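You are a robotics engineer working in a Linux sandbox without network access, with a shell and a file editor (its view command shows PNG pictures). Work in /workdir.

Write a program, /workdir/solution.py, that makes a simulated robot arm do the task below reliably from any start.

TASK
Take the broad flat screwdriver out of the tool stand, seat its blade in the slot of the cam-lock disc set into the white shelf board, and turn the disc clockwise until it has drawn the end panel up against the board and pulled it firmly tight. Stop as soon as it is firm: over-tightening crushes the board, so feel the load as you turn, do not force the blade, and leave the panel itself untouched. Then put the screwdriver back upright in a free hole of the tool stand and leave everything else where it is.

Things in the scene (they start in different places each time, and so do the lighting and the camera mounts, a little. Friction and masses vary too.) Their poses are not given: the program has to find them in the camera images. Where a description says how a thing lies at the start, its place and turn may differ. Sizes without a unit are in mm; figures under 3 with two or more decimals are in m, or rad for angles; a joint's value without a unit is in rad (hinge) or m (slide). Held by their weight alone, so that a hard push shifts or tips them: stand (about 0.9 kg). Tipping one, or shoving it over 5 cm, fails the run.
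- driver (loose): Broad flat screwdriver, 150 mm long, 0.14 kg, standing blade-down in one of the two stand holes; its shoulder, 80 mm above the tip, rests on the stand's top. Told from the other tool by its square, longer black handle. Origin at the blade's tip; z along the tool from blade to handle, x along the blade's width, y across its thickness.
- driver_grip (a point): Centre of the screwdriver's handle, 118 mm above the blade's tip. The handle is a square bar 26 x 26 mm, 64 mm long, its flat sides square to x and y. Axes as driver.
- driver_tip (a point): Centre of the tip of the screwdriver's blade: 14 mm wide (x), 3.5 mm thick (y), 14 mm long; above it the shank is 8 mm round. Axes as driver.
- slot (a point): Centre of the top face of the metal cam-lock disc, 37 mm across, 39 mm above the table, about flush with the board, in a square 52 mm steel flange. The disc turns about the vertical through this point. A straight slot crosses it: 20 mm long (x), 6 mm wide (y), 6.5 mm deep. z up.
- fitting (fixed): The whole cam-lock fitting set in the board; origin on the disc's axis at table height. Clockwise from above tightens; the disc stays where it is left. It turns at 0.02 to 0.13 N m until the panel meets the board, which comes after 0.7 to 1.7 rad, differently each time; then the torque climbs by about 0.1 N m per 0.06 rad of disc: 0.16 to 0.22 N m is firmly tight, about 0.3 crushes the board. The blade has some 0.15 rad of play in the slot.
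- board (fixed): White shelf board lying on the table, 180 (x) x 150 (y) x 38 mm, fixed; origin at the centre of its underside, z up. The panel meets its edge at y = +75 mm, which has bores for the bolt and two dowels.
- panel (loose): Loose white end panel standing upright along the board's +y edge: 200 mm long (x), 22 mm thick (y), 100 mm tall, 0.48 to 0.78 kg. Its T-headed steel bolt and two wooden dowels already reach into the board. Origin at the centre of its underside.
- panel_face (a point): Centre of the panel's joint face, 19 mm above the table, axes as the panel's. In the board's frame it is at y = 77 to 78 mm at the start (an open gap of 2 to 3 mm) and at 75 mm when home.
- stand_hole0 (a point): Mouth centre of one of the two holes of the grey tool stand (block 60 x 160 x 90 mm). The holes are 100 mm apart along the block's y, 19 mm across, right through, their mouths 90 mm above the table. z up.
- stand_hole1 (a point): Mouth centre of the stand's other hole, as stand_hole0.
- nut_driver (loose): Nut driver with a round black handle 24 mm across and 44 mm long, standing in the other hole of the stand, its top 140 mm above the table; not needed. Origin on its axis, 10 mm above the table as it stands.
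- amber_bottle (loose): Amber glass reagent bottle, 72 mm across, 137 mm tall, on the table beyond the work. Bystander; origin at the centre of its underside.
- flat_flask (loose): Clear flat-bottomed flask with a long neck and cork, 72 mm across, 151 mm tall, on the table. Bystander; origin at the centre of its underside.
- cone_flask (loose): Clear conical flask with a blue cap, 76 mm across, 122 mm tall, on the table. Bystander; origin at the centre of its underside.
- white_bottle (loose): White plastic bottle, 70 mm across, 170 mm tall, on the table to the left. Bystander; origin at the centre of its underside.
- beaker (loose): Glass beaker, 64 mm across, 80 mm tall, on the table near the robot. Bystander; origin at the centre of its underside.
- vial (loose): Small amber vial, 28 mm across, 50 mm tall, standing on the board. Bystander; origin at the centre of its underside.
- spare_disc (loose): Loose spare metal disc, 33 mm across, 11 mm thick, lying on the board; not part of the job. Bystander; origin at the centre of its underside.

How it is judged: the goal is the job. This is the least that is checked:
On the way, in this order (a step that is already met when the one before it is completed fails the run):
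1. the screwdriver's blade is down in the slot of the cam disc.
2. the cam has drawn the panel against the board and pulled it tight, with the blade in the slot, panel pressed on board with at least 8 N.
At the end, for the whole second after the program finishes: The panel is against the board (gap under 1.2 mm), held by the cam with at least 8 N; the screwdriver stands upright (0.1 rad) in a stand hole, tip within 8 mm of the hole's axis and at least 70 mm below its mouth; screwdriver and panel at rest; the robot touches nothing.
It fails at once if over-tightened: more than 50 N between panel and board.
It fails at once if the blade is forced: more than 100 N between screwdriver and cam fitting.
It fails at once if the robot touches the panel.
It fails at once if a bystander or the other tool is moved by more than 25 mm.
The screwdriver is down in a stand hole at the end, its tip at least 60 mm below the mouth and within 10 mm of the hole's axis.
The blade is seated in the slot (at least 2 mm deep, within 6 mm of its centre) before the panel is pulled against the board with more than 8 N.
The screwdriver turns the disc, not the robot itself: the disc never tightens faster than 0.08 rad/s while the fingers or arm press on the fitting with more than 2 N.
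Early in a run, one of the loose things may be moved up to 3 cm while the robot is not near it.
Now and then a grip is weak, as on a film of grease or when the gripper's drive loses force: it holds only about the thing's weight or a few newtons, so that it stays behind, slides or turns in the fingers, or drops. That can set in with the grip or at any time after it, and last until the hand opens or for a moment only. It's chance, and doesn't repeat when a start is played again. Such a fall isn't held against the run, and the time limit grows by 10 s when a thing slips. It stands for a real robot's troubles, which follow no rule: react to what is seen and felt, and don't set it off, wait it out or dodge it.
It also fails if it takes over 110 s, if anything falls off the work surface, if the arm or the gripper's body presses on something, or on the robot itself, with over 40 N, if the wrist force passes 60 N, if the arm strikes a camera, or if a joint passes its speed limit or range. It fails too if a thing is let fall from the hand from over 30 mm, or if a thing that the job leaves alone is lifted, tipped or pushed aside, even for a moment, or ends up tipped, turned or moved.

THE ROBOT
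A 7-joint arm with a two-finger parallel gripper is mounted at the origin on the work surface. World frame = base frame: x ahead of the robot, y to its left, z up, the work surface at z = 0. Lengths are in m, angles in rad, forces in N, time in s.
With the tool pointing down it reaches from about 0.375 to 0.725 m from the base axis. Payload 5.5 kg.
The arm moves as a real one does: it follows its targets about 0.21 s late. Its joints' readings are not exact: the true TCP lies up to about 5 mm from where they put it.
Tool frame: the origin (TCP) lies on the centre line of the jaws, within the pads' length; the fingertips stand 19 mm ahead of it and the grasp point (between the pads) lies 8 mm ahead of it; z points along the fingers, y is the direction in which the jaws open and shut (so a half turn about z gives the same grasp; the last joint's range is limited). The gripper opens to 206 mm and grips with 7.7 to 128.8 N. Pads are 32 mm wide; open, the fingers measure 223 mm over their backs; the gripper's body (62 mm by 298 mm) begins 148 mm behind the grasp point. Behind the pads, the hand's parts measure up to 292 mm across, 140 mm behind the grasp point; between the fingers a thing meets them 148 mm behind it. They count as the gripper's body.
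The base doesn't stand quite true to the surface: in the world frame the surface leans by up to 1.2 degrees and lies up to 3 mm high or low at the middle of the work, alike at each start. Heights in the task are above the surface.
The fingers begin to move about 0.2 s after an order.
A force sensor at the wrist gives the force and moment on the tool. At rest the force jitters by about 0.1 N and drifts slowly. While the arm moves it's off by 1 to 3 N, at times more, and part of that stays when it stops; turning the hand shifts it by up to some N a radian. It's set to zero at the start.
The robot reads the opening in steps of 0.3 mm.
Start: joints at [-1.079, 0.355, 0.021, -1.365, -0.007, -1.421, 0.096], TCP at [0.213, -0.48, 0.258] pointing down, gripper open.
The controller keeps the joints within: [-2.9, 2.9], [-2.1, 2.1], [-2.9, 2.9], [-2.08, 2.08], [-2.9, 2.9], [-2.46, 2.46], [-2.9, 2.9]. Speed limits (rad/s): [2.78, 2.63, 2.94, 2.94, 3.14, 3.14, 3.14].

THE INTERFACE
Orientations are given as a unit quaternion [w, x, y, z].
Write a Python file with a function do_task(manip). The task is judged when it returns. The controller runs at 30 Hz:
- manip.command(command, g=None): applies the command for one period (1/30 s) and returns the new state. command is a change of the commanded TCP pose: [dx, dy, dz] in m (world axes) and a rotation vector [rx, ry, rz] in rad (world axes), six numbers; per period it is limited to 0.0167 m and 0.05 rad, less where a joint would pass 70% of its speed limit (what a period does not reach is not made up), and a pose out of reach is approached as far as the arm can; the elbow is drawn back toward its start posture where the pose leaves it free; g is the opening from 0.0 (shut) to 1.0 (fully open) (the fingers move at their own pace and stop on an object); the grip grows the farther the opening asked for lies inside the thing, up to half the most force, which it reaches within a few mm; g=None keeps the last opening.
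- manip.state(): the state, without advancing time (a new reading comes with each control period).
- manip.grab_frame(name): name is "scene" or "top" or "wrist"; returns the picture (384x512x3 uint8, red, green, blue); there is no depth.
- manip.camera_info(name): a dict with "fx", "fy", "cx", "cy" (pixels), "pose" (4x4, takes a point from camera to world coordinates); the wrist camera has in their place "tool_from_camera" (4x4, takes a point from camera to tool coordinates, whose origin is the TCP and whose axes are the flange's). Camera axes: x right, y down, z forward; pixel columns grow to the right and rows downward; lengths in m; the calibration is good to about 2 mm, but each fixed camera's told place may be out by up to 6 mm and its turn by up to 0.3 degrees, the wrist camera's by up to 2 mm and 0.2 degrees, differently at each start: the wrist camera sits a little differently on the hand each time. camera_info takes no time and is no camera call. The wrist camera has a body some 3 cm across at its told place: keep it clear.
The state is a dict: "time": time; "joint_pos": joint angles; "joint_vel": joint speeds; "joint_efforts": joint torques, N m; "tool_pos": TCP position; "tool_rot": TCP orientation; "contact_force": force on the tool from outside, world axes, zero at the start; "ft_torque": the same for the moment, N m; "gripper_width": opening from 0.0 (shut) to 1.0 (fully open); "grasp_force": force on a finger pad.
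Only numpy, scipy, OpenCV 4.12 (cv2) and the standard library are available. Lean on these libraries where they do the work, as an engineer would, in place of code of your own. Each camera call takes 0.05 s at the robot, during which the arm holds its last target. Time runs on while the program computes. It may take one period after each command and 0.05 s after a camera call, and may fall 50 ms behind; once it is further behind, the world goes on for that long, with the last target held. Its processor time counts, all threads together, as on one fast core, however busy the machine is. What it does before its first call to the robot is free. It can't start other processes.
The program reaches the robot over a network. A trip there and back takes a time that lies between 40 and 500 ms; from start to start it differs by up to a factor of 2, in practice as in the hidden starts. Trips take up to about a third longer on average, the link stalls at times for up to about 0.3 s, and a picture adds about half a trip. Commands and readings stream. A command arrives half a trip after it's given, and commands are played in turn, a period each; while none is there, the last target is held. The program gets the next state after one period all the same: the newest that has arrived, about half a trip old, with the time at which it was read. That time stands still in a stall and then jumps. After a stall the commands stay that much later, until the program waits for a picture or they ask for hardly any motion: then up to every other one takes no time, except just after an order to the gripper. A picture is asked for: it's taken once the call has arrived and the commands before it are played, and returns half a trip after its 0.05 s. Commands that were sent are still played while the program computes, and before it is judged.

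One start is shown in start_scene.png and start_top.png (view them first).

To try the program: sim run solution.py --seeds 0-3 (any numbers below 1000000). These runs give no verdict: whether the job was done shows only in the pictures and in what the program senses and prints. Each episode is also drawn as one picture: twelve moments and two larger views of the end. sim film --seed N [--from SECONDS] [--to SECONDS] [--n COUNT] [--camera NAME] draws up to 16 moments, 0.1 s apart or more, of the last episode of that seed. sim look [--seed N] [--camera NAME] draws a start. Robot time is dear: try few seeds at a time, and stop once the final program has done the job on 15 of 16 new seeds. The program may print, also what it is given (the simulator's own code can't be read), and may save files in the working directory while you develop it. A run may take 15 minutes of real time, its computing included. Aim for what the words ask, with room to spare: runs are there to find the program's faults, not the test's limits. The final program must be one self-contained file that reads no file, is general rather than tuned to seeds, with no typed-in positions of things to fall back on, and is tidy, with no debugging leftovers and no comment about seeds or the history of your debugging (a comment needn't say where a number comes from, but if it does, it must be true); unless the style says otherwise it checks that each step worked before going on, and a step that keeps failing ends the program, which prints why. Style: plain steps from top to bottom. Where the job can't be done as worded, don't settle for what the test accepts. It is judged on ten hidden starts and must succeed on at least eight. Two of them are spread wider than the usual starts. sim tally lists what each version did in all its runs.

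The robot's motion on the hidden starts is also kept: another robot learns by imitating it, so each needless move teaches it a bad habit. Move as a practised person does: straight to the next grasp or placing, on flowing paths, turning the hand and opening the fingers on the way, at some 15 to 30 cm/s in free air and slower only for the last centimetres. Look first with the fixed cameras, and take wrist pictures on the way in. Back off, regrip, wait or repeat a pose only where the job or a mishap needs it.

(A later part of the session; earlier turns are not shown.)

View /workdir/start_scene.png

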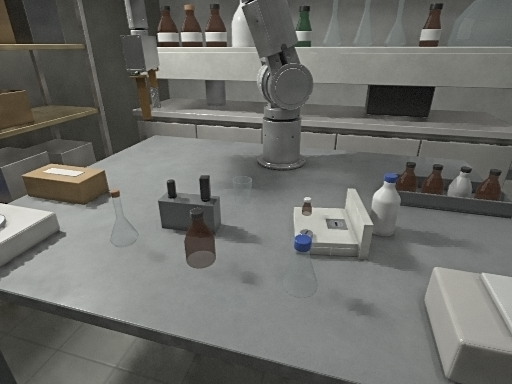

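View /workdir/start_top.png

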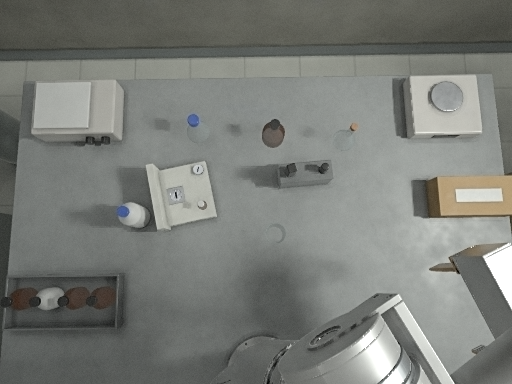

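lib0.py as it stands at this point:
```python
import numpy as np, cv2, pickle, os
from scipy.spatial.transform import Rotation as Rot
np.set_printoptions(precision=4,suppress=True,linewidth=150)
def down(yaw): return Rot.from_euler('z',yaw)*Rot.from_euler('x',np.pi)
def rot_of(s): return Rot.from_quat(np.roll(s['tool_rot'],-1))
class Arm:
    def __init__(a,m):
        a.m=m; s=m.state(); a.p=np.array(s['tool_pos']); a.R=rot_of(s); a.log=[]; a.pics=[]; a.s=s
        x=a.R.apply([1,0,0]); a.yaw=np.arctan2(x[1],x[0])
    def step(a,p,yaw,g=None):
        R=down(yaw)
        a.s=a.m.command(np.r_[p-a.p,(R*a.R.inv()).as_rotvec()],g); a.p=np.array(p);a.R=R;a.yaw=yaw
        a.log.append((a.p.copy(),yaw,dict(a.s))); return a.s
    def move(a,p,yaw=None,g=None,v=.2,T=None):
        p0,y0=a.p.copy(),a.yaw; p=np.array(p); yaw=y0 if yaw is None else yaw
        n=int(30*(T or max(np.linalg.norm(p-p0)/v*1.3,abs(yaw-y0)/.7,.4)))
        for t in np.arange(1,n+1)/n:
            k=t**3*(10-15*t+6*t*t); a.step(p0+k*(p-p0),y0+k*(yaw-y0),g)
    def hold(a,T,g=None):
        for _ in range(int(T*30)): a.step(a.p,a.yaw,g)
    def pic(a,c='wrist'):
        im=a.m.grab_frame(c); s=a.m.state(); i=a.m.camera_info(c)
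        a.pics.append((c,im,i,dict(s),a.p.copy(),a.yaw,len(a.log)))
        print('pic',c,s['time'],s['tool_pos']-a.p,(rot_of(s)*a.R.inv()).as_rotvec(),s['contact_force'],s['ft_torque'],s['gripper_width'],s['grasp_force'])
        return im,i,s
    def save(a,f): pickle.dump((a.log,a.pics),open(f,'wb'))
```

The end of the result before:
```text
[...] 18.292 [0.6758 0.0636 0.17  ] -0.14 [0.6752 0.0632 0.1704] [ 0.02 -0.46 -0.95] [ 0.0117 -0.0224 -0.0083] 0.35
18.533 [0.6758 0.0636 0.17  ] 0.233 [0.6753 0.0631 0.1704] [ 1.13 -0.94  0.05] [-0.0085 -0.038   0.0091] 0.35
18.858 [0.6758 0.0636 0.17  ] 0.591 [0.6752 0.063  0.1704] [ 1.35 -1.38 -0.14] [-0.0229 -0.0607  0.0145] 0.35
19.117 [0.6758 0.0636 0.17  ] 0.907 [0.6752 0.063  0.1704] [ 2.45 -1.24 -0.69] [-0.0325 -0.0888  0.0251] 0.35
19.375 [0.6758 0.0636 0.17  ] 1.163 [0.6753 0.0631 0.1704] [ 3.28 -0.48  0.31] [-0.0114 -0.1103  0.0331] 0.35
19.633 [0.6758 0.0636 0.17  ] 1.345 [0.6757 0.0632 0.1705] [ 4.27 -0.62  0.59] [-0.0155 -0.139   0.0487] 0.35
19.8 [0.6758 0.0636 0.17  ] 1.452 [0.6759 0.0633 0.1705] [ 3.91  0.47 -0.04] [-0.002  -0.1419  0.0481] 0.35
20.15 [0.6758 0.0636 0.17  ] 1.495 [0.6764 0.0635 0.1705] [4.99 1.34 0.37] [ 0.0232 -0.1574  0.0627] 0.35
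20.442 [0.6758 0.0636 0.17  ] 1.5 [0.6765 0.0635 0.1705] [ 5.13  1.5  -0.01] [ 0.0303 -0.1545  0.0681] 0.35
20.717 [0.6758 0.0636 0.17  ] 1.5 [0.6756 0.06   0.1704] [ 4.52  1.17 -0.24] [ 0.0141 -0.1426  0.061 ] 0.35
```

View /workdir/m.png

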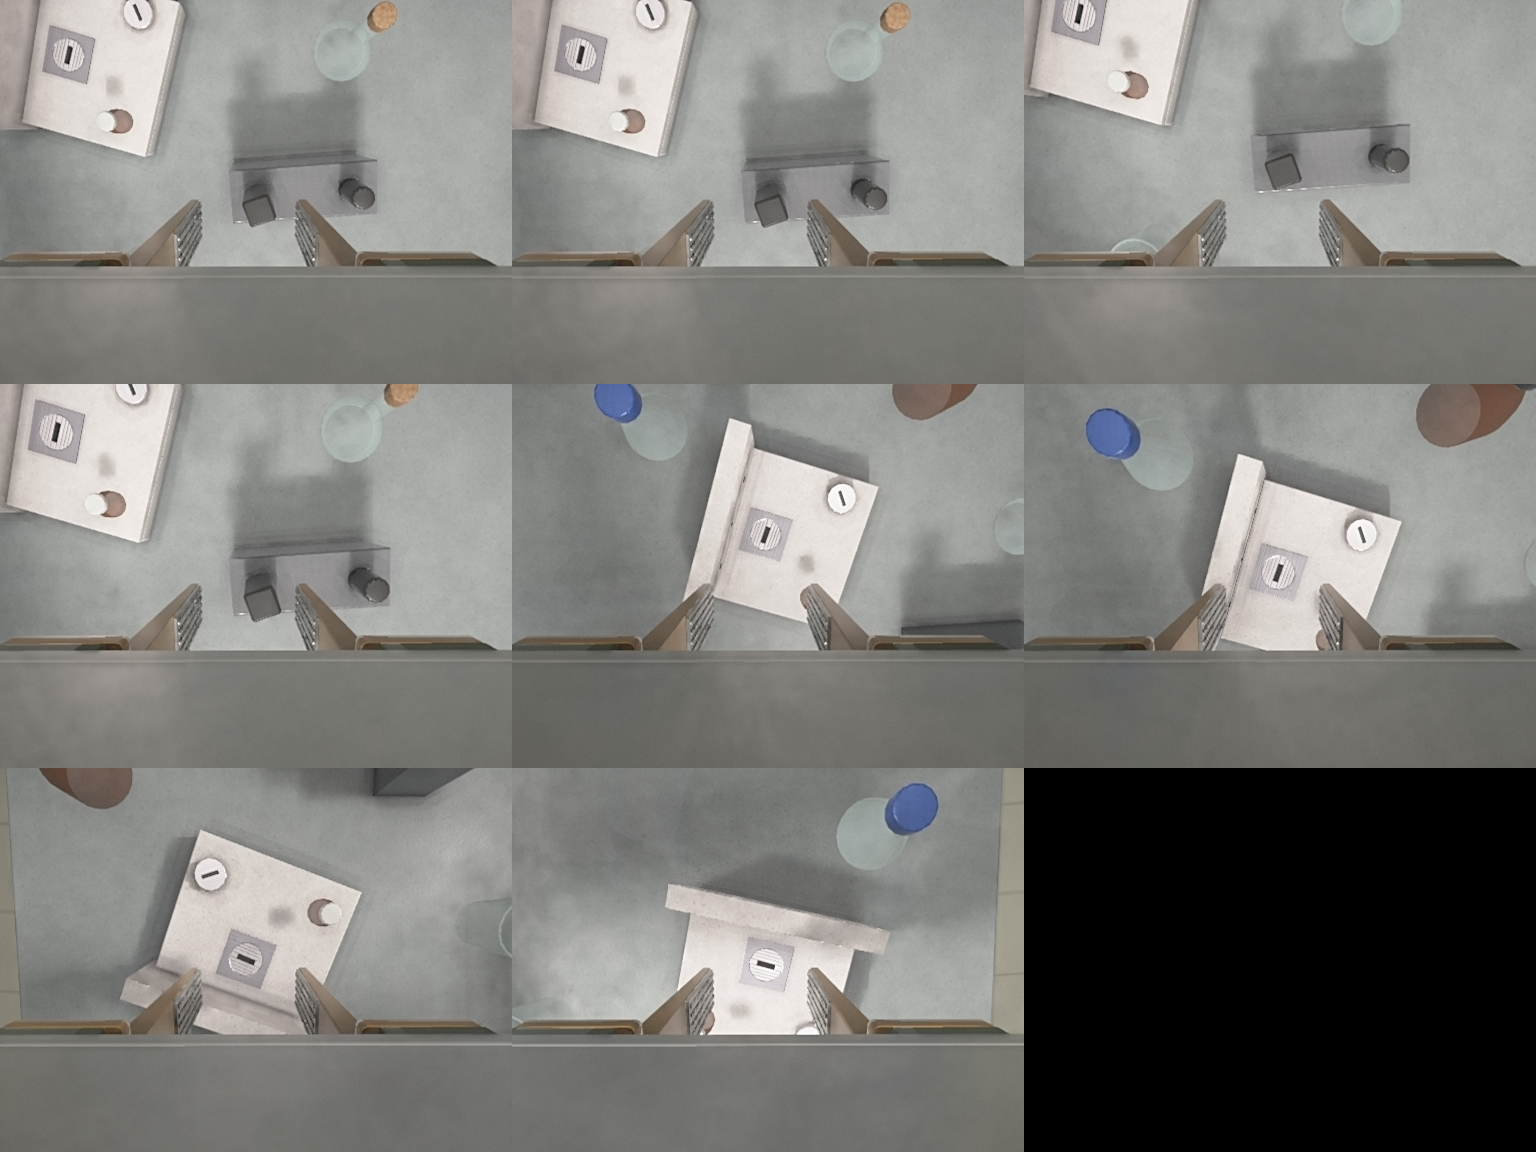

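```bash
cd /workdir; python3 - <<'E'
import pickle,cv2,numpy as np
from lib0 import *
log,pics=pickle.load(open('/workdir/d/e1.pkl','rb'))
for p,y,s in log[245::6]:
    x=rot_of(s).as_matrix()
    print('%.2f %.3f %.3f'%(s['time'],y,np.arctan2(x[1,0],x[0,0])),((s['tool_pos']-p)*1e3).round(1),(x[:2,2]*1e3).round(1),s['joint_pos'].round(4))
im=[cv2.resize(pics[i][1][100:260,170:330],None,fx=4,fy=4,interpolation=cv2.INTER_CUBIC) for i in (2,3,4,5)]
cv2.imwrite('m.png',np.vstack([np.hstack(im[:2]),np.hstack(im[2:])])[...,::-1])
E
```

View /workdir/m.png

```text
12.63 -0.029 -0.000 [ 0.3 -1.4  0.6] [ 1.4 -1.2] [ 0.063   0.7063  0.2078 -1.0132 -0.1371 -1.433   0.2414]
12.82 -0.087 -0.001 [ 0.4 -1.7  0.5] [ 1.3 -1.5] [ 0.063   0.7066  0.2073 -1.013  -0.1371 -1.433   0.2413]
13.06 -0.183 -0.005 [ 0.4 -2.6  0.5] [ 1.3 -0.7] [ 0.0631  0.7072  0.2038 -1.0118 -0.1342 -1.433   0.2426]
13.24 -0.315 -0.025 [ 0.4 -2.   0.4] [ 1.4 -0.3] [ 0.0668  0.7086  0.1975 -1.0096 -0.1299 -1.433   0.2608]
13.47 -0.476 -0.082 [ 0.5 -0.4  0.4] [1.8 0.1] [ 0.0757  0.7115  0.1838 -1.0048 -0.1211 -1.433   0.3143]
13.66 -0.657 -0.167 [ 0.8 -0.2  0.4] [2.4 0.1] [ 0.0848  0.7153  0.1662 -0.9986 -0.1101 -1.433   0.3928]
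13.86 -0.843 -0.291 [ 1.3 -0.1  0.4] [3.5 0.2] [ 0.0964  0.7206  0.1427 -0.9903 -0.0953 -1.433   0.5078]
14.01 -1.024 -0.404 [ 1.7 -0.   0.4] [4.4 0.3] [ 0.1063  0.7253  0.1224 -0.9831 -0.0824 -1.433   0.6134]
14.14 -1.185 -0.516 [2.2 0.1 0.4] [5.4 0.4] [ 0.1156  0.7298  0.1032 -0.9763 -0.0701 -1.433   0.718 ]
14.46 -1.317 -0.804 [3.5 0.3 0.4] [8.2 0.5] [ 0.137   0.7412  0.0577 -0.9602 -0.0403 -1.433   0.9889]
14.62 -1.413 -0.948 [3.4 0.2 0.4] [7.7 0.2] [ 0.1464  0.7465  0.0372 -0.9529 -0.0266 -1.4349  1.1248]
14.86 -1.471 -1.148 [3.4 0.2 0.4] [ 7.6 -0. ] [ 0.1578  0.7533  0.0118 -0.9439 -0.0094 -1.437   1.3158]
15.03 -1.496 -1.265 [3.4 0.1 0.4] [ 7.5 -0.2] [ 0.1631  0.7566 -0.0003 -0.9395 -0.0012 -1.4381  1.4278]
15.22 -1.500 -1.374 [3.4 0.1 0.4] [ 7.4 -0.3] [ 0.1666  0.7588 -0.0081 -0.9366  0.0042 -1.4389  1.5339]
15.46 -1.500 -1.455 [3.2 0.1 0.4] [ 6.9 -0.4] [ 0.1671  0.7592 -0.0093 -0.9361  0.0049 -1.4395  1.6149]
15.66 -1.500 -1.488 [1.6 1.4 0.1] [2.9 0.5] [ 0.167   0.7592 -0.0061 -0.9361  0.0042 -1.4433  1.6503]
16.51 -1.497 -1.500 [-0.2 -0.5  0.4] [-0.6 -1.1] [ 0.1479  0.7481  0.0334 -0.9505 -0.024  -1.4441  1.6757]
16.82 -1.474 -1.500 [-0.2 -0.3  0.4] [-0.6 -1.1] [ 0.1479  0.7479  0.0339 -0.9507 -0.0243 -1.4441  1.6759]
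17.02 -1.420 -1.500 [-0.2 -0.5  0.4] [-0.7 -1.4] [ 0.147   0.7474  0.0359 -0.9514 -0.0259 -1.4441  1.6765]
17.23 -1.326 -1.497 [-0.5 -0.5  0.4] [-1.3 -1.2] [ 0.1434  0.7454  0.0437 -0.9541 -0.0308 -1.4441  1.6768]
17.41 -1.189 -1.480 [-0.8 -0.6  0.4] [-1.9 -1.4] [ 0.1386  0.7427  0.0542 -0.9577 -0.038  -1.4441  1.6632]
17.59 -1.011 -1.438 [-0.8 -0.6  0.4] [-1.9 -1.4] [ 0.1317  0.7389  0.0692 -0.963  -0.048  -1.4431  1.6273]
17.82 -0.794 -1.341 [-0.5 -0.5  0.4] [-1.1 -1.3] [ 0.1195  0.7325  0.0954 -0.9722 -0.0653 -1.4407  1.5403]
18.00 -0.548 -1.232 [-0.5 -0.5  0.4] [-1.  -1.3] [ 0.1076  0.7265  0.1204 -0.9812 -0.0816 -1.4392  1.4403]
18.18 -0.279 -1.085 [-0.5 -0.5  0.4] [-0.9 -1.2] [ 0.0925  0.7193  0.1513 -0.9923 -0.1013 -1.4376  1.3056]
18.39 0.000 -0.903 [-0.4 -0.7  0.4] [-0.6 -1.3] [ 0.075   0.7114  0.1864 -1.0048 -0.1235 -1.4359  1.1364]
18.57 0.279 -0.709 [-0.5 -0.5  0.4] [-0.6 -1. ] [ 0.0569  0.7039  0.2222 -1.0177 -0.1453 -1.4345  0.9559]
18.72 0.548 -0.522 [-0.5 -0.6  0.4] [-0.5 -0.8] [ 0.0397  0.6973  0.255  -1.0295 -0.165  -1.4335  0.7818]
19.02 0.794 -0.117 [-0.5 -0.6  0.4] [-0.4 -0.4] [ 0.0041  0.6852  0.3217 -1.0532 -0.2037 -1.4322  0.4019]
19.21 1.011 0.150 [-0.5 -0.6  0.4] [-0.3 -0.1] [-0.0182  0.6786  0.3623 -1.0674 -0.2266 -1.4321  0.1504]
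19.41 1.189 0.398 [-0.4 -0.5  0.4] [-0.2  0.3] [-0.0378  0.6734  0.3975 -1.0797 -0.2459 -1.432  -0.0839]
19.60 1.326 0.631 [-0.1 -0.5  0.5] [0.4 0.5] [-0.0543  0.6695  0.427  -1.0896 -0.2621 -1.432  -0.306 ]
19.75 1.420 0.808 [ 0.1 -0.3  0.5] [0.7 0.9] [-0.0657  0.667   0.4473 -1.0965 -0.2729 -1.432  -0.475 ]
19.90 1.474 0.970 [ 0.4 -0.3  0.5] [1.2 1.2] [-0.0747  0.6652  0.4631 -1.1017 -0.2813 -1.432  -0.6304]
20.18 1.497 1.219 [ 0.7 -0.2  0.5] [1.8 1.7] [-0.084   0.6635  0.4794 -1.1068 -0.2898 -1.432  -0.8733]
20.39 1.500 1.349 [ 0.8 -0.1  0.5] [1.9 1.8] [-0.0847  0.6634  0.4807 -1.1071 -0.2905 -1.4321 -1.0036]
20.61 1.500 1.439 [ 0.6 -1.8  0.5] [ 1.7 -0.1] [-0.0845  0.6634  0.4777 -1.1071 -0.2905 -1.432  -1.095 ]
20.82 1.500 1.480 [ 0.1 -3.1  1.5] [ 2.1 -0.7] [-0.0746  0.6634  0.4571 -1.1016 -0.2792 -1.4321 -1.1454]
```

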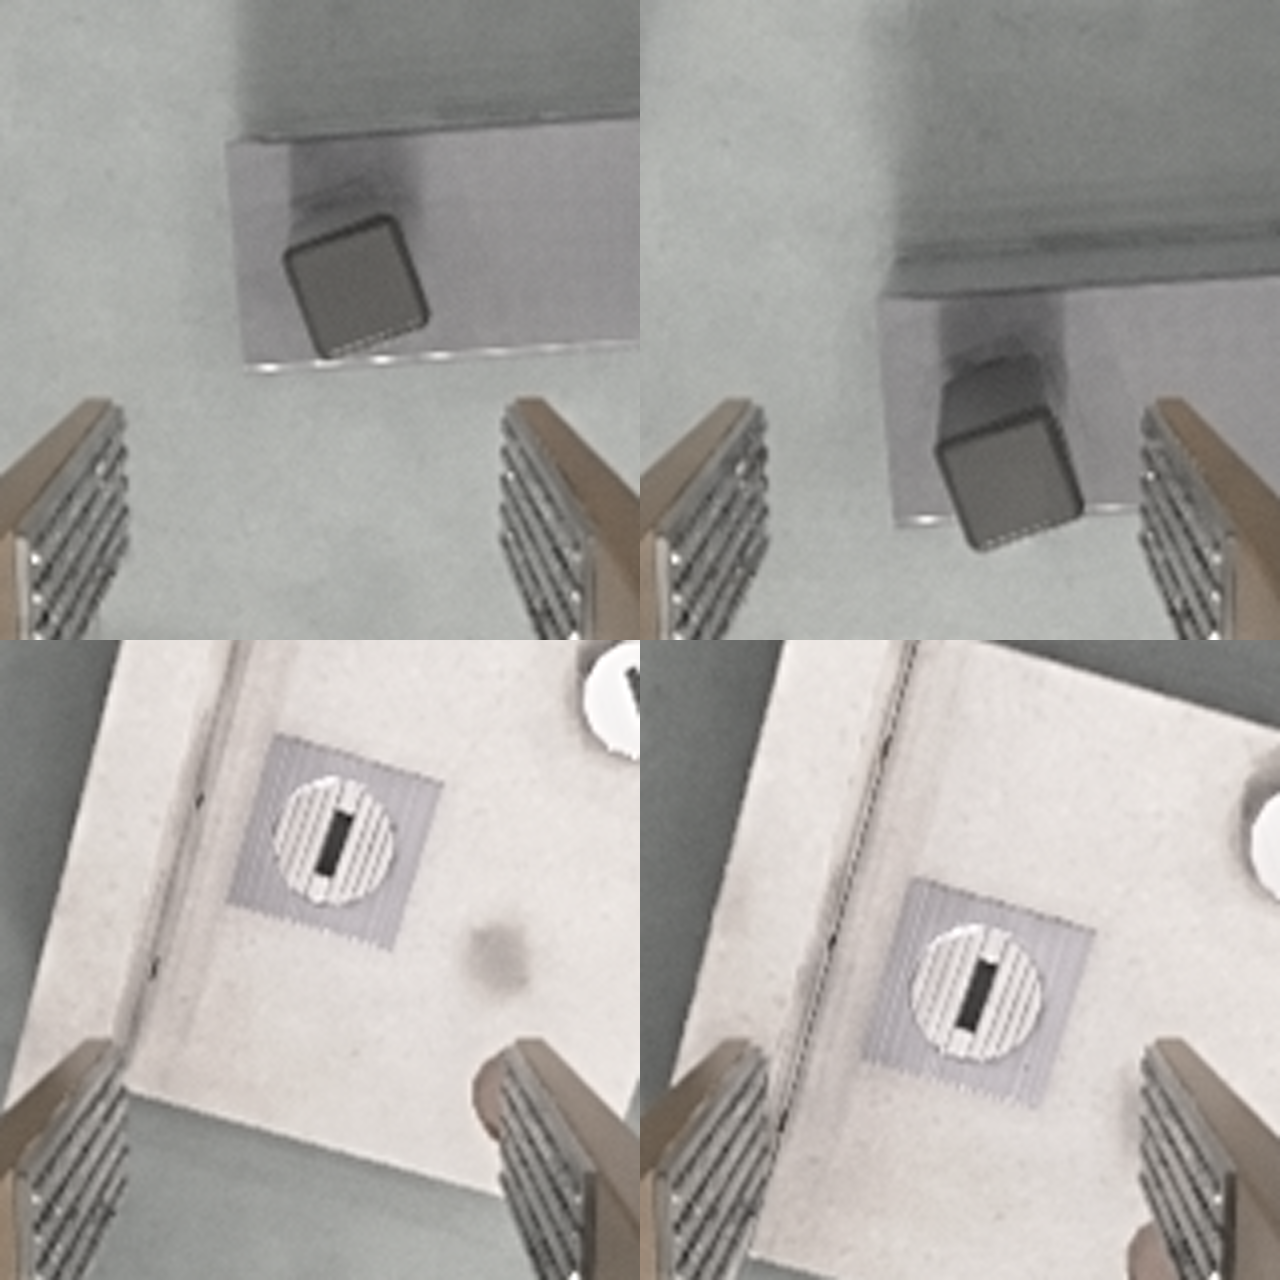

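```bash
cd /workdir; cat > vis0.py <<'E'
from scipy import ndimage, optimize
class View:
    def __init__(s,img,info,pose=None):
        s.img=img; s.gray=cv2.cvtColor(img,cv2.COLOR_RGB2GRAY).astype(np.float32)
        s.f=np.array([info['fx'],info['fy']]); s.c=np.array([info['cx'],info['cy']])
        s.pose=np.array(info['pose'] if pose is None else pose)
    def project(s,p):
        q=(np.asarray(p)-s.pose[:3,3])@s.pose[:3,:3]
        return q[...,:2]/q[...,2:]*s.f+s.c
    def plan(s,x,y,z,img=None):
        X,Y=np.meshgrid(x,y,indexing='ij')
        uv=s.project(np.stack([X,Y,np.full_like(X,z)],-1)).astype(np.float32)
        return cv2.remap(s.gray if img is None else img,uv,None,cv2.INTER_LINEAR,borderMode=cv2.BORDER_REPLICATE)
    def at(s,p,img=None):
        uv=s.project(p); return ndimage.map_coordinates(s.gray if img is None else img,[uv[...,1],uv[...,0]],order=1,mode='nearest')
def wview(im,i,s):
    T=np.eye(4); T[:3,:3]=rot_of(s).as_matrix(); T[:3,3]=s['tool_pos']
    return View(im,i,T@i['tool_from_camera'])
def rect(w,h,d,n=8):
    t=np.linspace(-.75,.75,n); o=np.ones(n)
    return np.array([np.c_[o*(w/2+d),t*h/2],np.c_[-o*(w/2+d),t*h/2],np.c_[t*w/2,o*(h/2+d)],np.c_[t*w/2,-o*(h/2+d)]])
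def place(pts,x,y,a,z):
    c,s=np.cos(a),np.sin(a)
    return np.stack([x+c*pts[...,0]-s*pts[...,1],y+s*pts[...,0]+c*pts[...,1],z+0*pts[...,0]],-1)
def fit_rect(v,xy,z,w,h,angles,reach,d=.001):
    lg=np.log(v.gray+8); r=.001
    u=np.arange(-reach-.03,reach+.03,r); p=v.plan(xy[0]+u,xy[1]+u,z,lg)
    pts=np.array([rect(w,h,d),rect(w,h,-d)]); best=(-9,)
    for a in angles:
        k=np.zeros((45,45),np.float32); q=np.rint(place(pts,0,0,a,0)/r).astype(int)+22
        np.add.at(k,(q[0,...,0],q[0,...,1]),1); np.add.at(k,(q[1,...,0],q[1,...,1]),-1)
        s=cv2.filter2D(p,-1,k)[30:-30,30:-30]; i,j=np.unravel_index(s.argmax(),s.shape)
        best=max(best,(s[i,j]/32,xy[0]+u[i+30],xy[1]+u[j+30],a))
    def cost(x):
        g=v.at(place(pts,x[0]*1e-3,x[1]*1e-3,x[2]*.1,z),lg); return -(g[0]-g[1]).mean()
    x0=np.array([best[1]*1e3,best[2]*1e3,best[3]*10])
    r=optimize.minimize(cost,x0,method='Nelder-Mead',options=dict(initial_simplex=x0+np.r_[np.zeros((1,3)),np.eye(3)*.6],xatol=.02,fatol=1e-4))
    return r.x[:2]*1e-3,r.x[2]*.1,-r.fun
E
cat lib0.py vis0.py > p2.py; cat >> p2.py <<'E'
def do_task(m):
    a=Arm(m)
    d=np.array([.524,-.148]); sl=np.array([.662+.041*np.sin(.342),.025+.041*np.cos(.342)])
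    a.move([d[0]-.06,d[1],.21],0,.33); a.hold(.2)
    d,yaw,sc=fit_rect(wview(*a.pic()),d,.16,.026,.026,np.arange(-.78,.78,.1),.04); print(d,yaw,sc)
    a.move([*d,.18],yaw,T=1);a.move([*d,.138],yaw,T=.8); a.hold(.3); a.pic(); a.hold(1.2,0); a.pic()
    a.move([*d,.28],T=1.5); a.pic()
    a.move([sl[0]-.04,sl[1],.22+.06],-.25); a.move([sl[0]-.04,sl[1],.20],-.25); a.hold(.3)
    v=wview(*a.pic()); sl,ys,sc=fit_rect(v,sl,.039,.02,.006,np.arange(-.78,.78,.1),.02); print(sl,ys,sc)
    a.move([sl[0]-.02,sl[1],.185],ys); a.hold(.3); a.pic()
    a.move([sl[0],sl[1],.18],ys); a.hold(.3); a.pic()
    a.save('d/e2.pkl')
E
sim run p2.py --seeds 4; python3 - <<'E'
import pickle,cv2,numpy as np
log,pics=pickle.load(open('/workdir/d/e2.pkl','rb'))
im=[cv2.resize(p[1][130:270,190:320],None,fx=4,fy=4,interpolation=cv2.INTER_CUBIC) for p in pics[1:]]
cv2.imwrite('/workdir/m.png',np.vstack([np.hstack(im[i:i+3]) for i in (0,3)])[...,::-1])
np.set_printoptions(precision=4,suppress=True,linewidth=170)
for p,y,s in log[130:260:3]: print(round(s['time'],3),p,round(y,3),s['tool_pos'],s['contact_force'].round(2),s['ft_torque'],round(s['gripper_width'],3),round(s['grasp_force'],1))
E
```

View /workdir/m.png

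```text
seed 4: ran (18.26 s)
  peaks (forces smoothed over 0.04 s; joint_speed as a share of its limit): {'wrist_N': 3.98, 'joint_speed': 0.35}
  printed:
    pic wrist 3.4417 [ 0.0002 -0.0014  0.0006] [-0.002  -0.0012  0.    ] [ 3.1152 -1.182  -0.0444] [-0.0334 -0.0953  0.0221] 0.33002918287937744 0.0
    [ 0.5207 -0.1547] 0.34272564479932843 0.4016302525997162
    pic wrist 6.4167 [-0.0015 -0.0001 -0.0003] [0.0005 0.0016 0.0001] [ 3.5925 -1.0207  0.1684] [-0.0407 -0.1018  0.0426] 0.33002918287937744 0.0
    pic wrist 8.3667 [ 0.0008 -0.0005  0.0004] [-0.     -0.0024 -0.0001] [ 3.3462 -0.6214  0.3119] [-0.0122  0.0108  0.0325] 0.12548638132295717 64.27168250083923
    pic wrist 10.6333 [-0.0004  0.0004 -0.0009] [ 0.0023  0.0003 -0.0002] [ 3.3453 -0.8081 -1.6107] [-0.0372 -0.1115  0.0363] 0.12548638132295717 64.27465081214905
    pic wrist 13.8 [ 0.0009 -0.0004  0.002 ] [-0.0004 -0.0029 -0.0002] [ 1.8706 -1.1957 -1.3134] [-0.0125 -0.0405  0.0292] 0.12548638132295717 64.27433609962463
    [0.6798 0.0618] -0.3256552091633066 0.9952213168144226
    pic wrist 15.2083 [-0.0004 -0.0004 -0.0004] [-0.0004  0.0004  0.0001] [ 1.9788 -1.1214 -1.3685] [-0.0231 -0.0663  0.0152] 0.12548638132295717 64.27497982978821
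    pic wrist 16.7417 [-0.     -0.0003  0.0002] [-0.0004 -0.0006  0.0001] [ 1.868  -0.987  -1.3674] [-0.0248 -0.0726  0.0214] 0.12548638132295717 64.2755913734436
seed 4 drawn, picture: /workdir/pics/film_15_4.png
1 run
4.842 [ 0.5207 -0.1547  0.1526] 0.343 [ 0.4981 -0.153   0.1919] [ 4.02 -0.6   1.04] [-0.0338 -0.1241  0.0379] 0.33 0.0
5.025 [ 0.5207 -0.1547  0.1444] 0.343 [ 0.5124 -0.1543  0.1838] [ 3.91 -0.34 -0.39] [-0.0182 -0.1757  0.0342] 0.33 0.0
5.117 [ 0.5207 -0.1547  0.1395] 0.343 [ 0.5163 -0.1555  0.1816] [ 3.81 -1.38 -0.52] [-0.0905 -0.1365  0.0366] 0.33 0.0
5.217 [ 0.5207 -0.1547  0.138 ] 0.343 [ 0.5192 -0.1545  0.1806] [ 3.91 -1.1  -0.32] [-0.0625 -0.123   0.0305] 0.33 0.0
5.317 [ 0.5207 -0.1547  0.138 ] 0.343 [ 0.5212 -0.153   0.1801] [ 3.85 -0.2   0.5 ] [ 0.0233 -0.1466  0.0375] 0.33 0.0
5.442 [ 0.5207 -0.1547  0.138 ] 0.343 [ 0.5232 -0.1551  0.1779] [ 3.01 -0.66  0.69] [-0.0276 -0.0903  0.0372] 0.33 0.0
5.475 [ 0.5207 -0.1547  0.138 ] 0.343 [ 0.524  -0.156   0.1767] [ 3.9  -1.11  0.71] [-0.0451 -0.1299  0.0314] 0.33 0.0
6.483 [ 0.5207 -0.1547  0.138 ] 0.343 [ 0.5192 -0.1547  0.1376] [ 3.45 -0.85  0.02] [-0.0327 -0.1077  0.0456] 0.33 0.0
6.6 [ 0.5207 -0.1547  0.138 ] 0.343 [ 0.5197 -0.1547  0.1378] [ 3.52 -0.67  0.15] [-0.0314 -0.1086  0.0393] 0.33 0.0
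6.7 [ 0.5207 -0.1547  0.138 ] 0.343 [ 0.5203 -0.155   0.1382] [ 3.68 -0.96  0.03] [-0.0432 -0.1174  0.0363] 0.33 0.0
6.75 [ 0.5207 -0.1547  0.138 ] 0.343 [ 0.5205 -0.155   0.1383] [ 3.58 -0.82  0.09] [-0.0423 -0.1193  0.0398] 0.33 0.0
6.85 [ 0.5207 -0.1547  0.138 ] 0.343 [ 0.5207 -0.1551  0.1384] [ 3.58 -0.77  0.11] [-0.0296 -0.1113  0.0422] 0.33 0.0
7.0 [ 0.5207 -0.1547  0.138 ] 0.343 [ 0.5207 -0.155   0.1383] [ 3.62 -0.85  0.  ] [-0.0292 -0.1059  0.0348] 0.33 0.0
7.033 [ 0.5207 -0.1547  0.138 ] 0.343 [ 0.5207 -0.155   0.1383] [ 3.53 -0.81  0.1 ] [-0.025  -0.1174  0.0368] 0.33 0.0
7.133 [ 0.5207 -0.1547  0.138 ] 0.343 [ 0.5208 -0.1551  0.1384] [ 3.62 -1.01 -0.  ] [-0.0499 -0.1103  0.0339] 0.262 0.0
7.3 [ 0.5207 -0.1547  0.138 ] 0.343 [ 0.521  -0.1551  0.1384] [ 3.61 -1.02  0.62] [-0.1172 -0.0593  0.0443] 0.125 64.3
7.375 [ 0.5207 -0.1547  0.138 ] 0.343 [ 0.521  -0.1551  0.1384] [ 3.22 -1.01  0.59] [-0.0709  0.0215  0.0426] 0.125 64.3
7.492 [ 0.5207 -0.1547  0.138 ] 0.343 [ 0.5211 -0.155   0.1384] [ 3.24 -0.84  0.45] [-0.0239  0.0141  0.0425] 0.125 64.3
7.592 [ 0.5207 -0.1547  0.138 ] 0.343 [ 0.5211 -0.1551  0.1384] [ 3.11 -0.86  0.47] [0.0075 0.0114 0.0411] 0.125 64.3
8.408 [ 0.5207 -0.1547  0.1381] 0.343 [ 0.5215 -0.1552  0.1384] [ 3.27 -0.75  0.26] [-0.0484 -0.0058  0.0406] 0.125 64.3
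8.508 [ 0.5207 -0.1547  0.1396] 0.343 [ 0.5215 -0.1552  0.1384] [ 3.6  -0.82 -0.25] [-0.0911 -0.0791  0.0416] 0.125 64.3
8.642 [ 0.5207 -0.1547  0.144 ] 0.343 [ 0.5215 -0.1552  0.1384] [ 3.72 -0.88 -0.43] [-0.0477 -0.1095  0.0392] 0.125 64.3
8.717 [ 0.5207 -0.1547  0.1519] 0.343 [ 0.5215 -0.1552  0.1384] [ 3.55 -0.6  -0.4 ] [-0.0077 -0.0954  0.0466] 0.125 64.3
8.817 [ 0.5207 -0.1547  0.1633] 0.343 [ 0.5215 -0.1552  0.1384] [ 3.58 -0.52 -0.25] [ 0.0498 -0.0843  0.0374] 0.125 64.3
8.925 [ 0.5207 -0.1547  0.1777] 0.343 [ 0.5211 -0.1551  0.1384] [ 3.68 -0.6  -1.03] [-0.0233 -0.1291  0.0377] 0.125 64.3
9.033 [ 0.5207 -0.1547  0.1943] 0.343 [ 0.5208 -0.155   0.1386] [ 3.66 -0.66 -1.32] [-0.0112 -0.1014  0.0442] 0.125 64.3
9.133 [ 0.5207 -0.1547  0.212 ] 0.343 [ 0.5208 -0.155   0.1391] [ 3.81 -0.89 -1.24] [-0.0322 -0.1308  0.0382] 0.125 64.3
9.2 [ 0.5207 -0.1547  0.2294] 0.343 [ 0.5205 -0.1549  0.1397] [ 3.46 -0.56 -1.4 ] [-0.0404 -0.1269  0.0345] 0.125 64.3
9.325 [ 0.5207 -0.1547  0.2454] 0.343 [ 0.5194 -0.1546  0.1426] [ 3.57 -0.71 -2.43] [-0.0295 -0.2333  0.0435] 0.125 64.3
9.425 [ 0.5207 -0.1547  0.2589] 0.343 [ 0.5194 -0.1545  0.1493] [ 4.16 -0.24 -2.74] [-0.0161 -0.2942  0.0397] 0.125 64.3
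9.442 [ 0.5207 -0.1547  0.2691] 0.343 [ 0.5194 -0.1546  0.151 ] [ 4.15 -0.34 -2.63] [-0.0227 -0.2071  0.0326] 0.125 64.3
9.517 [ 0.5207 -0.1547  0.2758] 0.343 [ 0.5197 -0.1547  0.1602] [ 4.1  -1.09 -2.27] [-0.0354 -0.1153  0.0337] 0.125 64.3
9.708 [ 0.5207 -0.1547  0.2791] 0.343 [ 0.5206 -0.1556  0.1901] [ 3.58 -0.77 -0.58] [-0.014  -0.1243  0.0294] 0.125 64.3
9.825 [ 0.5207 -0.1547  0.28  ] 0.343 [ 0.5205 -0.1562  0.2099] [ 3.23 -1.64 -1.5 ] [-0.0595 -0.0988  0.0346] 0.125 64.3
10.683 [ 0.5208 -0.1545  0.28  ] 0.342 [ 0.5203 -0.1543  0.2793] [ 3.42 -0.74 -1.35] [-0.0293 -0.1085  0.0388] 0.125 64.3
10.783 [ 0.5218 -0.1526  0.28  ] 0.337 [ 0.5204 -0.1545  0.2797] [ 3.44 -0.82 -1.63] [-0.0378 -0.1079  0.0354] 0.125 64.3
10.942 [ 0.5248 -0.1469  0.28  ] 0.322 [ 0.5208 -0.1547  0.2802] [ 3.61 -0.57 -1.48] [-0.0286 -0.1191  0.0374] 0.125 64.3
11.0 [ 0.5303 -0.1366  0.28  ] 0.294 [ 0.5208 -0.1547  0.2802] [ 3.65 -0.62 -1.46] [-0.0305 -0.1125  0.045 ] 0.125 64.3
11.1 [ 0.5382 -0.1214  0.28  ] 0.252 [ 0.5208 -0.1548  0.2803] [ 3.48 -0.6  -1.46] [-0.0279 -0.1158  0.035 ] 0.125 64.3
11.242 [ 0.5485 -0.1019  0.28  ] 0.199 [ 0.5209 -0.1549  0.2804] [ 3.32 -0.62 -1.49] [-0.0308 -0.1134  0.0342] 0.125 64.3
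11.342 [ 0.5606 -0.079   0.28  ] 0.137 [ 0.5211 -0.1549  0.2806] [ 3.18 -0.62 -1.62] [-0.0276 -0.1004  0.0399] 0.125 64.3
11.433 [ 0.5738 -0.054   0.28  ] 0.069 [ 0.5218 -0.1544  0.2812] [ 3.06 -1.42 -1.75] [-0.1218 -0.0618  0.0385] 0.125 64.3
11.533 [ 0.5872 -0.0285  0.28  ] 0.0 [ 0.5239 -0.1509  0.2824] [ 3.08 -1.39 -1.93] [-0.1495 -0.05    0.0365] 0.125 64.3
11.642 [ 0.6001 -0.0041  0.28  ] -0.066 [ 0.5281 -0.1428  0.2834] [ 3.37 -1.81 -1.79] [-0.102  -0.0405  0.042 ] 0.125 64.3
```

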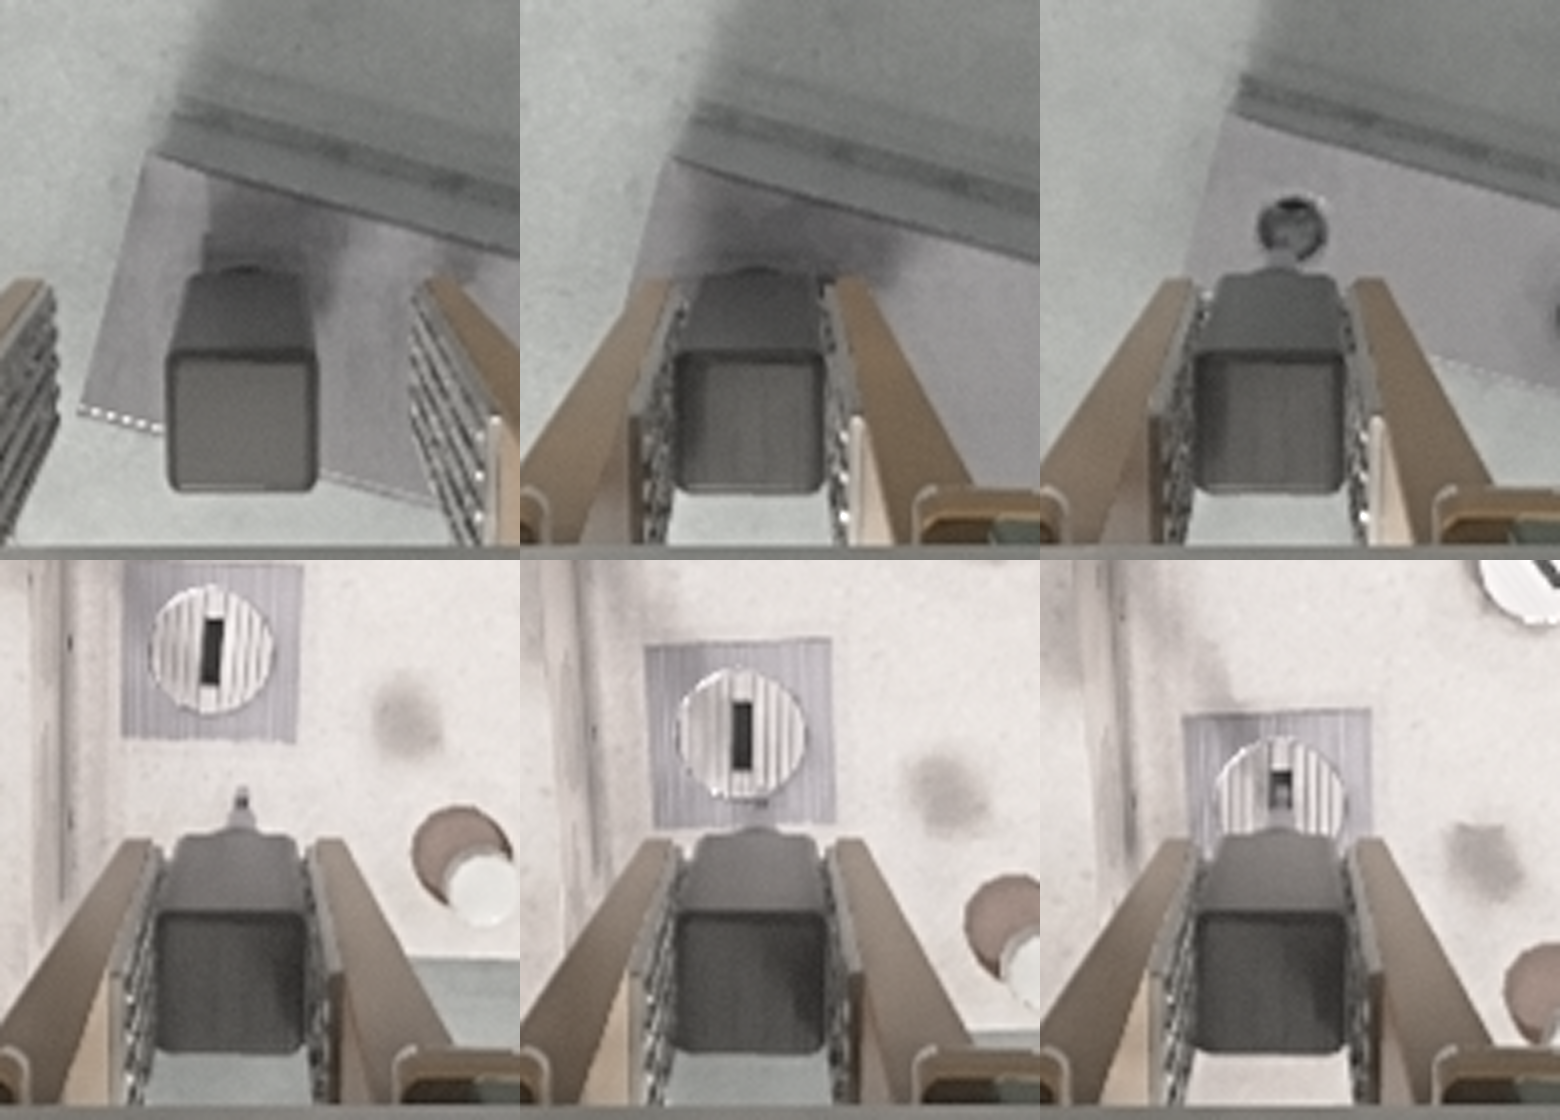

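```bash
cd /workdir; python3 - <<'E'
exec(open('lib0.py').read()); exec(open('vis0.py').read())
log,pics=pickle.load(open('/workdir/d/e2.pkl','rb'))
for k in (1,2,4):
    c,im,i,s,*_=pics[k]
    v=View(im,i,i['tool_from_camera'])
    print(fit_rect(v,(0,0),-.022,.026,.026,[0],.01))
print(v.project([[.007,0,.128],[.007,0,.114],[.013,0,.042],[-.013,0,-.022],[.013,0,-.022]]))
print(v.gray[183:202,243:258].astype(int))
for k in (4,5):
    c,im,i,s,*_=pics[k]; v=wview(im,i,s)
    print(fit_rect(v,(.68,.062),.039,.02,.006,[-.33],.01),[fit_rect(v,(.68,.062),z,.052,.052,[-.33],.003) if 0 else 0 for z in (0,)])
E
cat lib0.py vis0.py > p3.py; cat >> p3.py <<'E'
def do_task(m):
    a=Arm(m)
    d=np.array([.524,-.148]); sl=np.array([.662+.041*np.sin(.342),.025+.041*np.cos(.342)])
    a.move([d[0]-.06,d[1],.21],0,.33); a.hold(.2)
    d,yaw,sc=fit_rect(wview(*a.pic()),d,.16,.026,.026,np.arange(-.78,.78,.1),.04); print(d,yaw,sc)
    a.move([*d,.18],yaw,T=1);a.move([*d,.138],yaw,T=.8); a.hold(.3); a.hold(.6,0)
    a.move([*d,.28],T=1.5)
    a.move([sl[0]-.04,sl[1],.22+.06],-.25); a.move([sl[0]-.04,sl[1]+.01,.20],-.25); a.hold(.3)
    v=wview(*a.pic()); sl,ys,sc=fit_rect(v,sl,.039,.02,.006,np.arange(-.78,.78,.1),.02); print(sl,ys,sc)
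    off=down(ys).apply([0,.0002,0])[:2]
    p=np.r_[sl-off,.176]
    a.move(p,ys,T=1); a.hold(.3); a.pic()
    a.hold(.3); f0=np.mean([l[2]['contact_force'] for l in a.log[-9:]],0); t0=np.mean([l[2]['ft_torque'] for l in a.log[-9:]],0)
    print('zero',f0,t0,len(a.log))
    while a.s['contact_force'][2]-f0[2]<2 and a.p[2]>.15:
        a.step(a.p-[0,0,.003/30],ys)
    a.hold(1); a.pic()
    a.move(np.r_[a.p[:2],a.s['tool_pos'][2]+.0003],T=.3); a.hold(1)
    print('turn',len(a.log))
    a.move(a.p,ys-.7,T=2.5)
    for i in range(900):
        tq=np.mean([l[2]['ft_torque'][2] for l in a.log[-4:]])-t0[2]
        x=rot_of(a.s).as_matrix(); ym=np.arctan2(x[1,0],x[0,0])
        tq-=.021*(ym-ys)
        if tq>.18 or ym<ys-2.1: break
        a.step(a.p,np.clip(ym-(.2-tq)/1.67-.01,a.yaw-.15/30,a.yaw))
    a.hold(1); a.pic(); a.move(a.p,a.yaw+.15,T=.6); a.hold(1.2); a.move(a.p+[0,0,.03],T=1); a.hold(.3); a.pic()
    a.save('d/e3.pkl')
E
sim run p3.py --seeds 4
cat > plot.py <<'E'
import numpy as np, cv2
def plot(t,rows,f='m.png',W=1500,H=190):
    out=[]
    for name,Y in rows:
        Y=np.asarray(Y,float).reshape(len(t),-1); im=np.full((H,W,3),255,np.uint8)
        lo,hi=Y.min(),Y.max()+1e-9
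        X=(60+(t-t[0])/(t[-1]-t[0])*(W-70))
        for q in np.linspace(lo,hi,5):
            y=int(H-15-(q-lo)/(hi-lo)*(H-30)); cv2.line(im,(60,y),(W,y),(225,)*3); cv2.putText(im,'%.3g'%q,(0,y+4),0,.4,(0,0,0))
        for q in np.arange(np.ceil(t[0]),t[-1],1 if t[-1]-t[0]<35 else 2):
            x=int(60+(q-t[0])/(t[-1]-t[0])*(W-70)); cv2.line(im,(x,0),(x,H),(225,)*3); cv2.putText(im,'%d'%q,(x,H-2),0,.4,(0,0,0))
        for k in range(Y.shape[1]):
            cv2.polylines(im,[np.c_[X,H-15-(Y[:,k]-lo)/(hi-lo)*(H-30)].astype(np.int32)],False,[(0,0,220),(0,150,0),(220,0,0),(0,0,0)][k],1,cv2.LINE_AA)
        cv2.putText(im,name,(70,14),0,.5,(0,0,0)); out.append(im)
    cv2.imwrite(f,np.vstack(out))
E
python3 - <<'E'
from lib0 import *; from plot import plot
log,pics=pickle.load(open('/workdir/d/e3.pkl','rb'))
log=log[pics[2][-1]:]
t=np.array([l[2]['time'] for l in log]); g=lambda k:np.array([l[2][k] for l in log])
R=np.array([rot_of(l[2]).as_matrix() for l in log]); ym=np.arctan2(R[:,1,0],R[:,0,0]); cp=np.array([l[0] for l in log])
tip=g('tool_pos')+R[:,:,2]*.128
plot(t,[('F',g('contact_force')),('Mz',g('ft_torque')[:,2]),('Mxy',g('ft_torque')[:,:2]),('z',np.c_[cp[:,2],g('tool_pos')[:,2]].clip(0,.18)*1e3),('tip err',(tip-cp)[:,:2]*1e3),('yaw',np.c_[[l[1] for l in log],ym]),('w',g('gripper_width')*206)])
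E
```

View /workdir/m.png

```text
(array([0.0003, 0.0011]), np.float64(-0.0005401019258707364), np.float64(0.4954976439476013))
(array([ 0.0002, -0.0012]), np.float64(-0.007672644015375177), np.float64(0.4203644394874573))
(array([-0.0003, -0.0009]), np.float64(0.01785603618700018), np.float64(0.41691067814826965))
[[250.2359 186.9564]
 [250.1364 189.1621]
 [249.4662 196.8314]
 [248.5781 253.788 ]
 [248.5178 215.8218]]
[[226 224 219 217 210 221 223 223 221 224 222 223 222 227 228]
 [223 224 221 218 216 222 223 226 224 224 224 223 222 225 227]
 [224 223 221 219 221 224 227 225 224 223 224 222 222 226 225]
 [224 218 215 219 222 223 209 200 201 219 224 220 220 225 226]
 [223 214 213 217 221 219 186 173 171 209 222 219 219 220 224]
 [219 213 214 217 220 208 174 168 169 202 221 220 219 219 224]
 [216 213 214 218 219 188 139 128 126 192 221 222 219 219 222]
 [214 214 212 210 216 174 109  93  86 194 221 221 218 218 221]
 [213 213 209 209 215 169 114 106 101 196 222 219 216 220 220]
 [215 216 211 214 206 165 140 138 142 177 213 223 219 218 217]
 [217 212 213 205 180 163 158 158 155 160 195 221 220 219 221]
 [214 212 212 202 171 157 158 159 157 159 173 215 223 221 221]
 [215 211 216 200 168 157 158 158 162 164 168 215 222 224 222]
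 [218 218 208 178 152 142 142 145 149 157 170 220 229 230 230]
 [196 177 156 138 124 114 115 121 125 134 143 183 223 233 235]
 [145 121 117 116 116 119 119 122 125 126 126 137 165 184 184]
 [117 118 116 124 125 127 128 129 130 133 129 129 124 126 122]
 [118 119 116 122 126 128 127 131 129 131 129 129 127 126 122]
 [117 119 118 119 125 124 126 130 126 129 130 128 130 126 122]]
(array([0.6798, 0.0618]), np.float64(-0.32834197280139005), np.float64(0.9952712655067444)) [0]
(array([0.6794, 0.0607]), np.float64(-0.3284298166583919), np.float64(0.9287674427032471)) [0]
seed 4: ran (38.84 s)
  peaks (forces smoothed over 0.04 s; joint_speed as a share of its limit): {'wrist_N': 21.14, 'joint_speed': 0.35}
  printed:
    pic wrist 3.4417 [ 0.0002 -0.0014  0.0006] [-0.002  -0.0012  0.    ] [ 3.1152 -1.182  -0.0444] [-0.0334 -0.0953  0.0221] 0.33002918287937744 0.0
    [ 0.5207 -0.1547] 0.34272564479932843 0.4016302525997162
    pic wrist 10.7667 [ 0.0019 -0.0005  0.0037] [-0.0001 -0.0049  0.0004] [ 2.2317 -1.3199 -1.3122] [-0.0354 -0.0927  0.0191] 0.12548638132295717 64.21927696416788
    [0.6868 0.0633] -0.34123838064919654 0.9767319560050964
    pic wrist 12.825 [-0.     -0.0002  0.0009] [-0.0003 -0.0014  0.0003] [ 1.763  -0.9887 -1.1857] [-0.0219 -0.0714  0.0122] 0.12548638132295717 64.21984342471205
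    zero [ 1.6855 -1.0246 -1.2955] [-0.0199 -0.0581  0.0202] 333
    pic wrist 17.5667 [ 0.0006 -0.0005  0.0022] [-0.0005 -0.0029 -0.0002] [-1.9439 -0.1028 20.8995] [0.3448 1.4104 0.0167] 0.12548638132295717 64.22743696952239
    turn 484
    pic wrist 33.275 [ 0.0007 -0.0019 -0.0002] [-0.0022  0.0008  0.0006] [ 1.1706  5.2344 10.1858] [ 0.8631 -0.3677  0.0094] 0.12548638132295717 64.24328165128827
    pic wrist 37.2667 [ 0.     -0.0004  0.0003] [-0.0007  0.001  -0.    ] [ 0.1033  3.0885 -1.5149] [ 0.1073 -0.0391  0.0072] 0.12548638132295717 64.21962918800091
seed 4 drawn, picture: /workdir/pics/film_16_4.png
1 run
```

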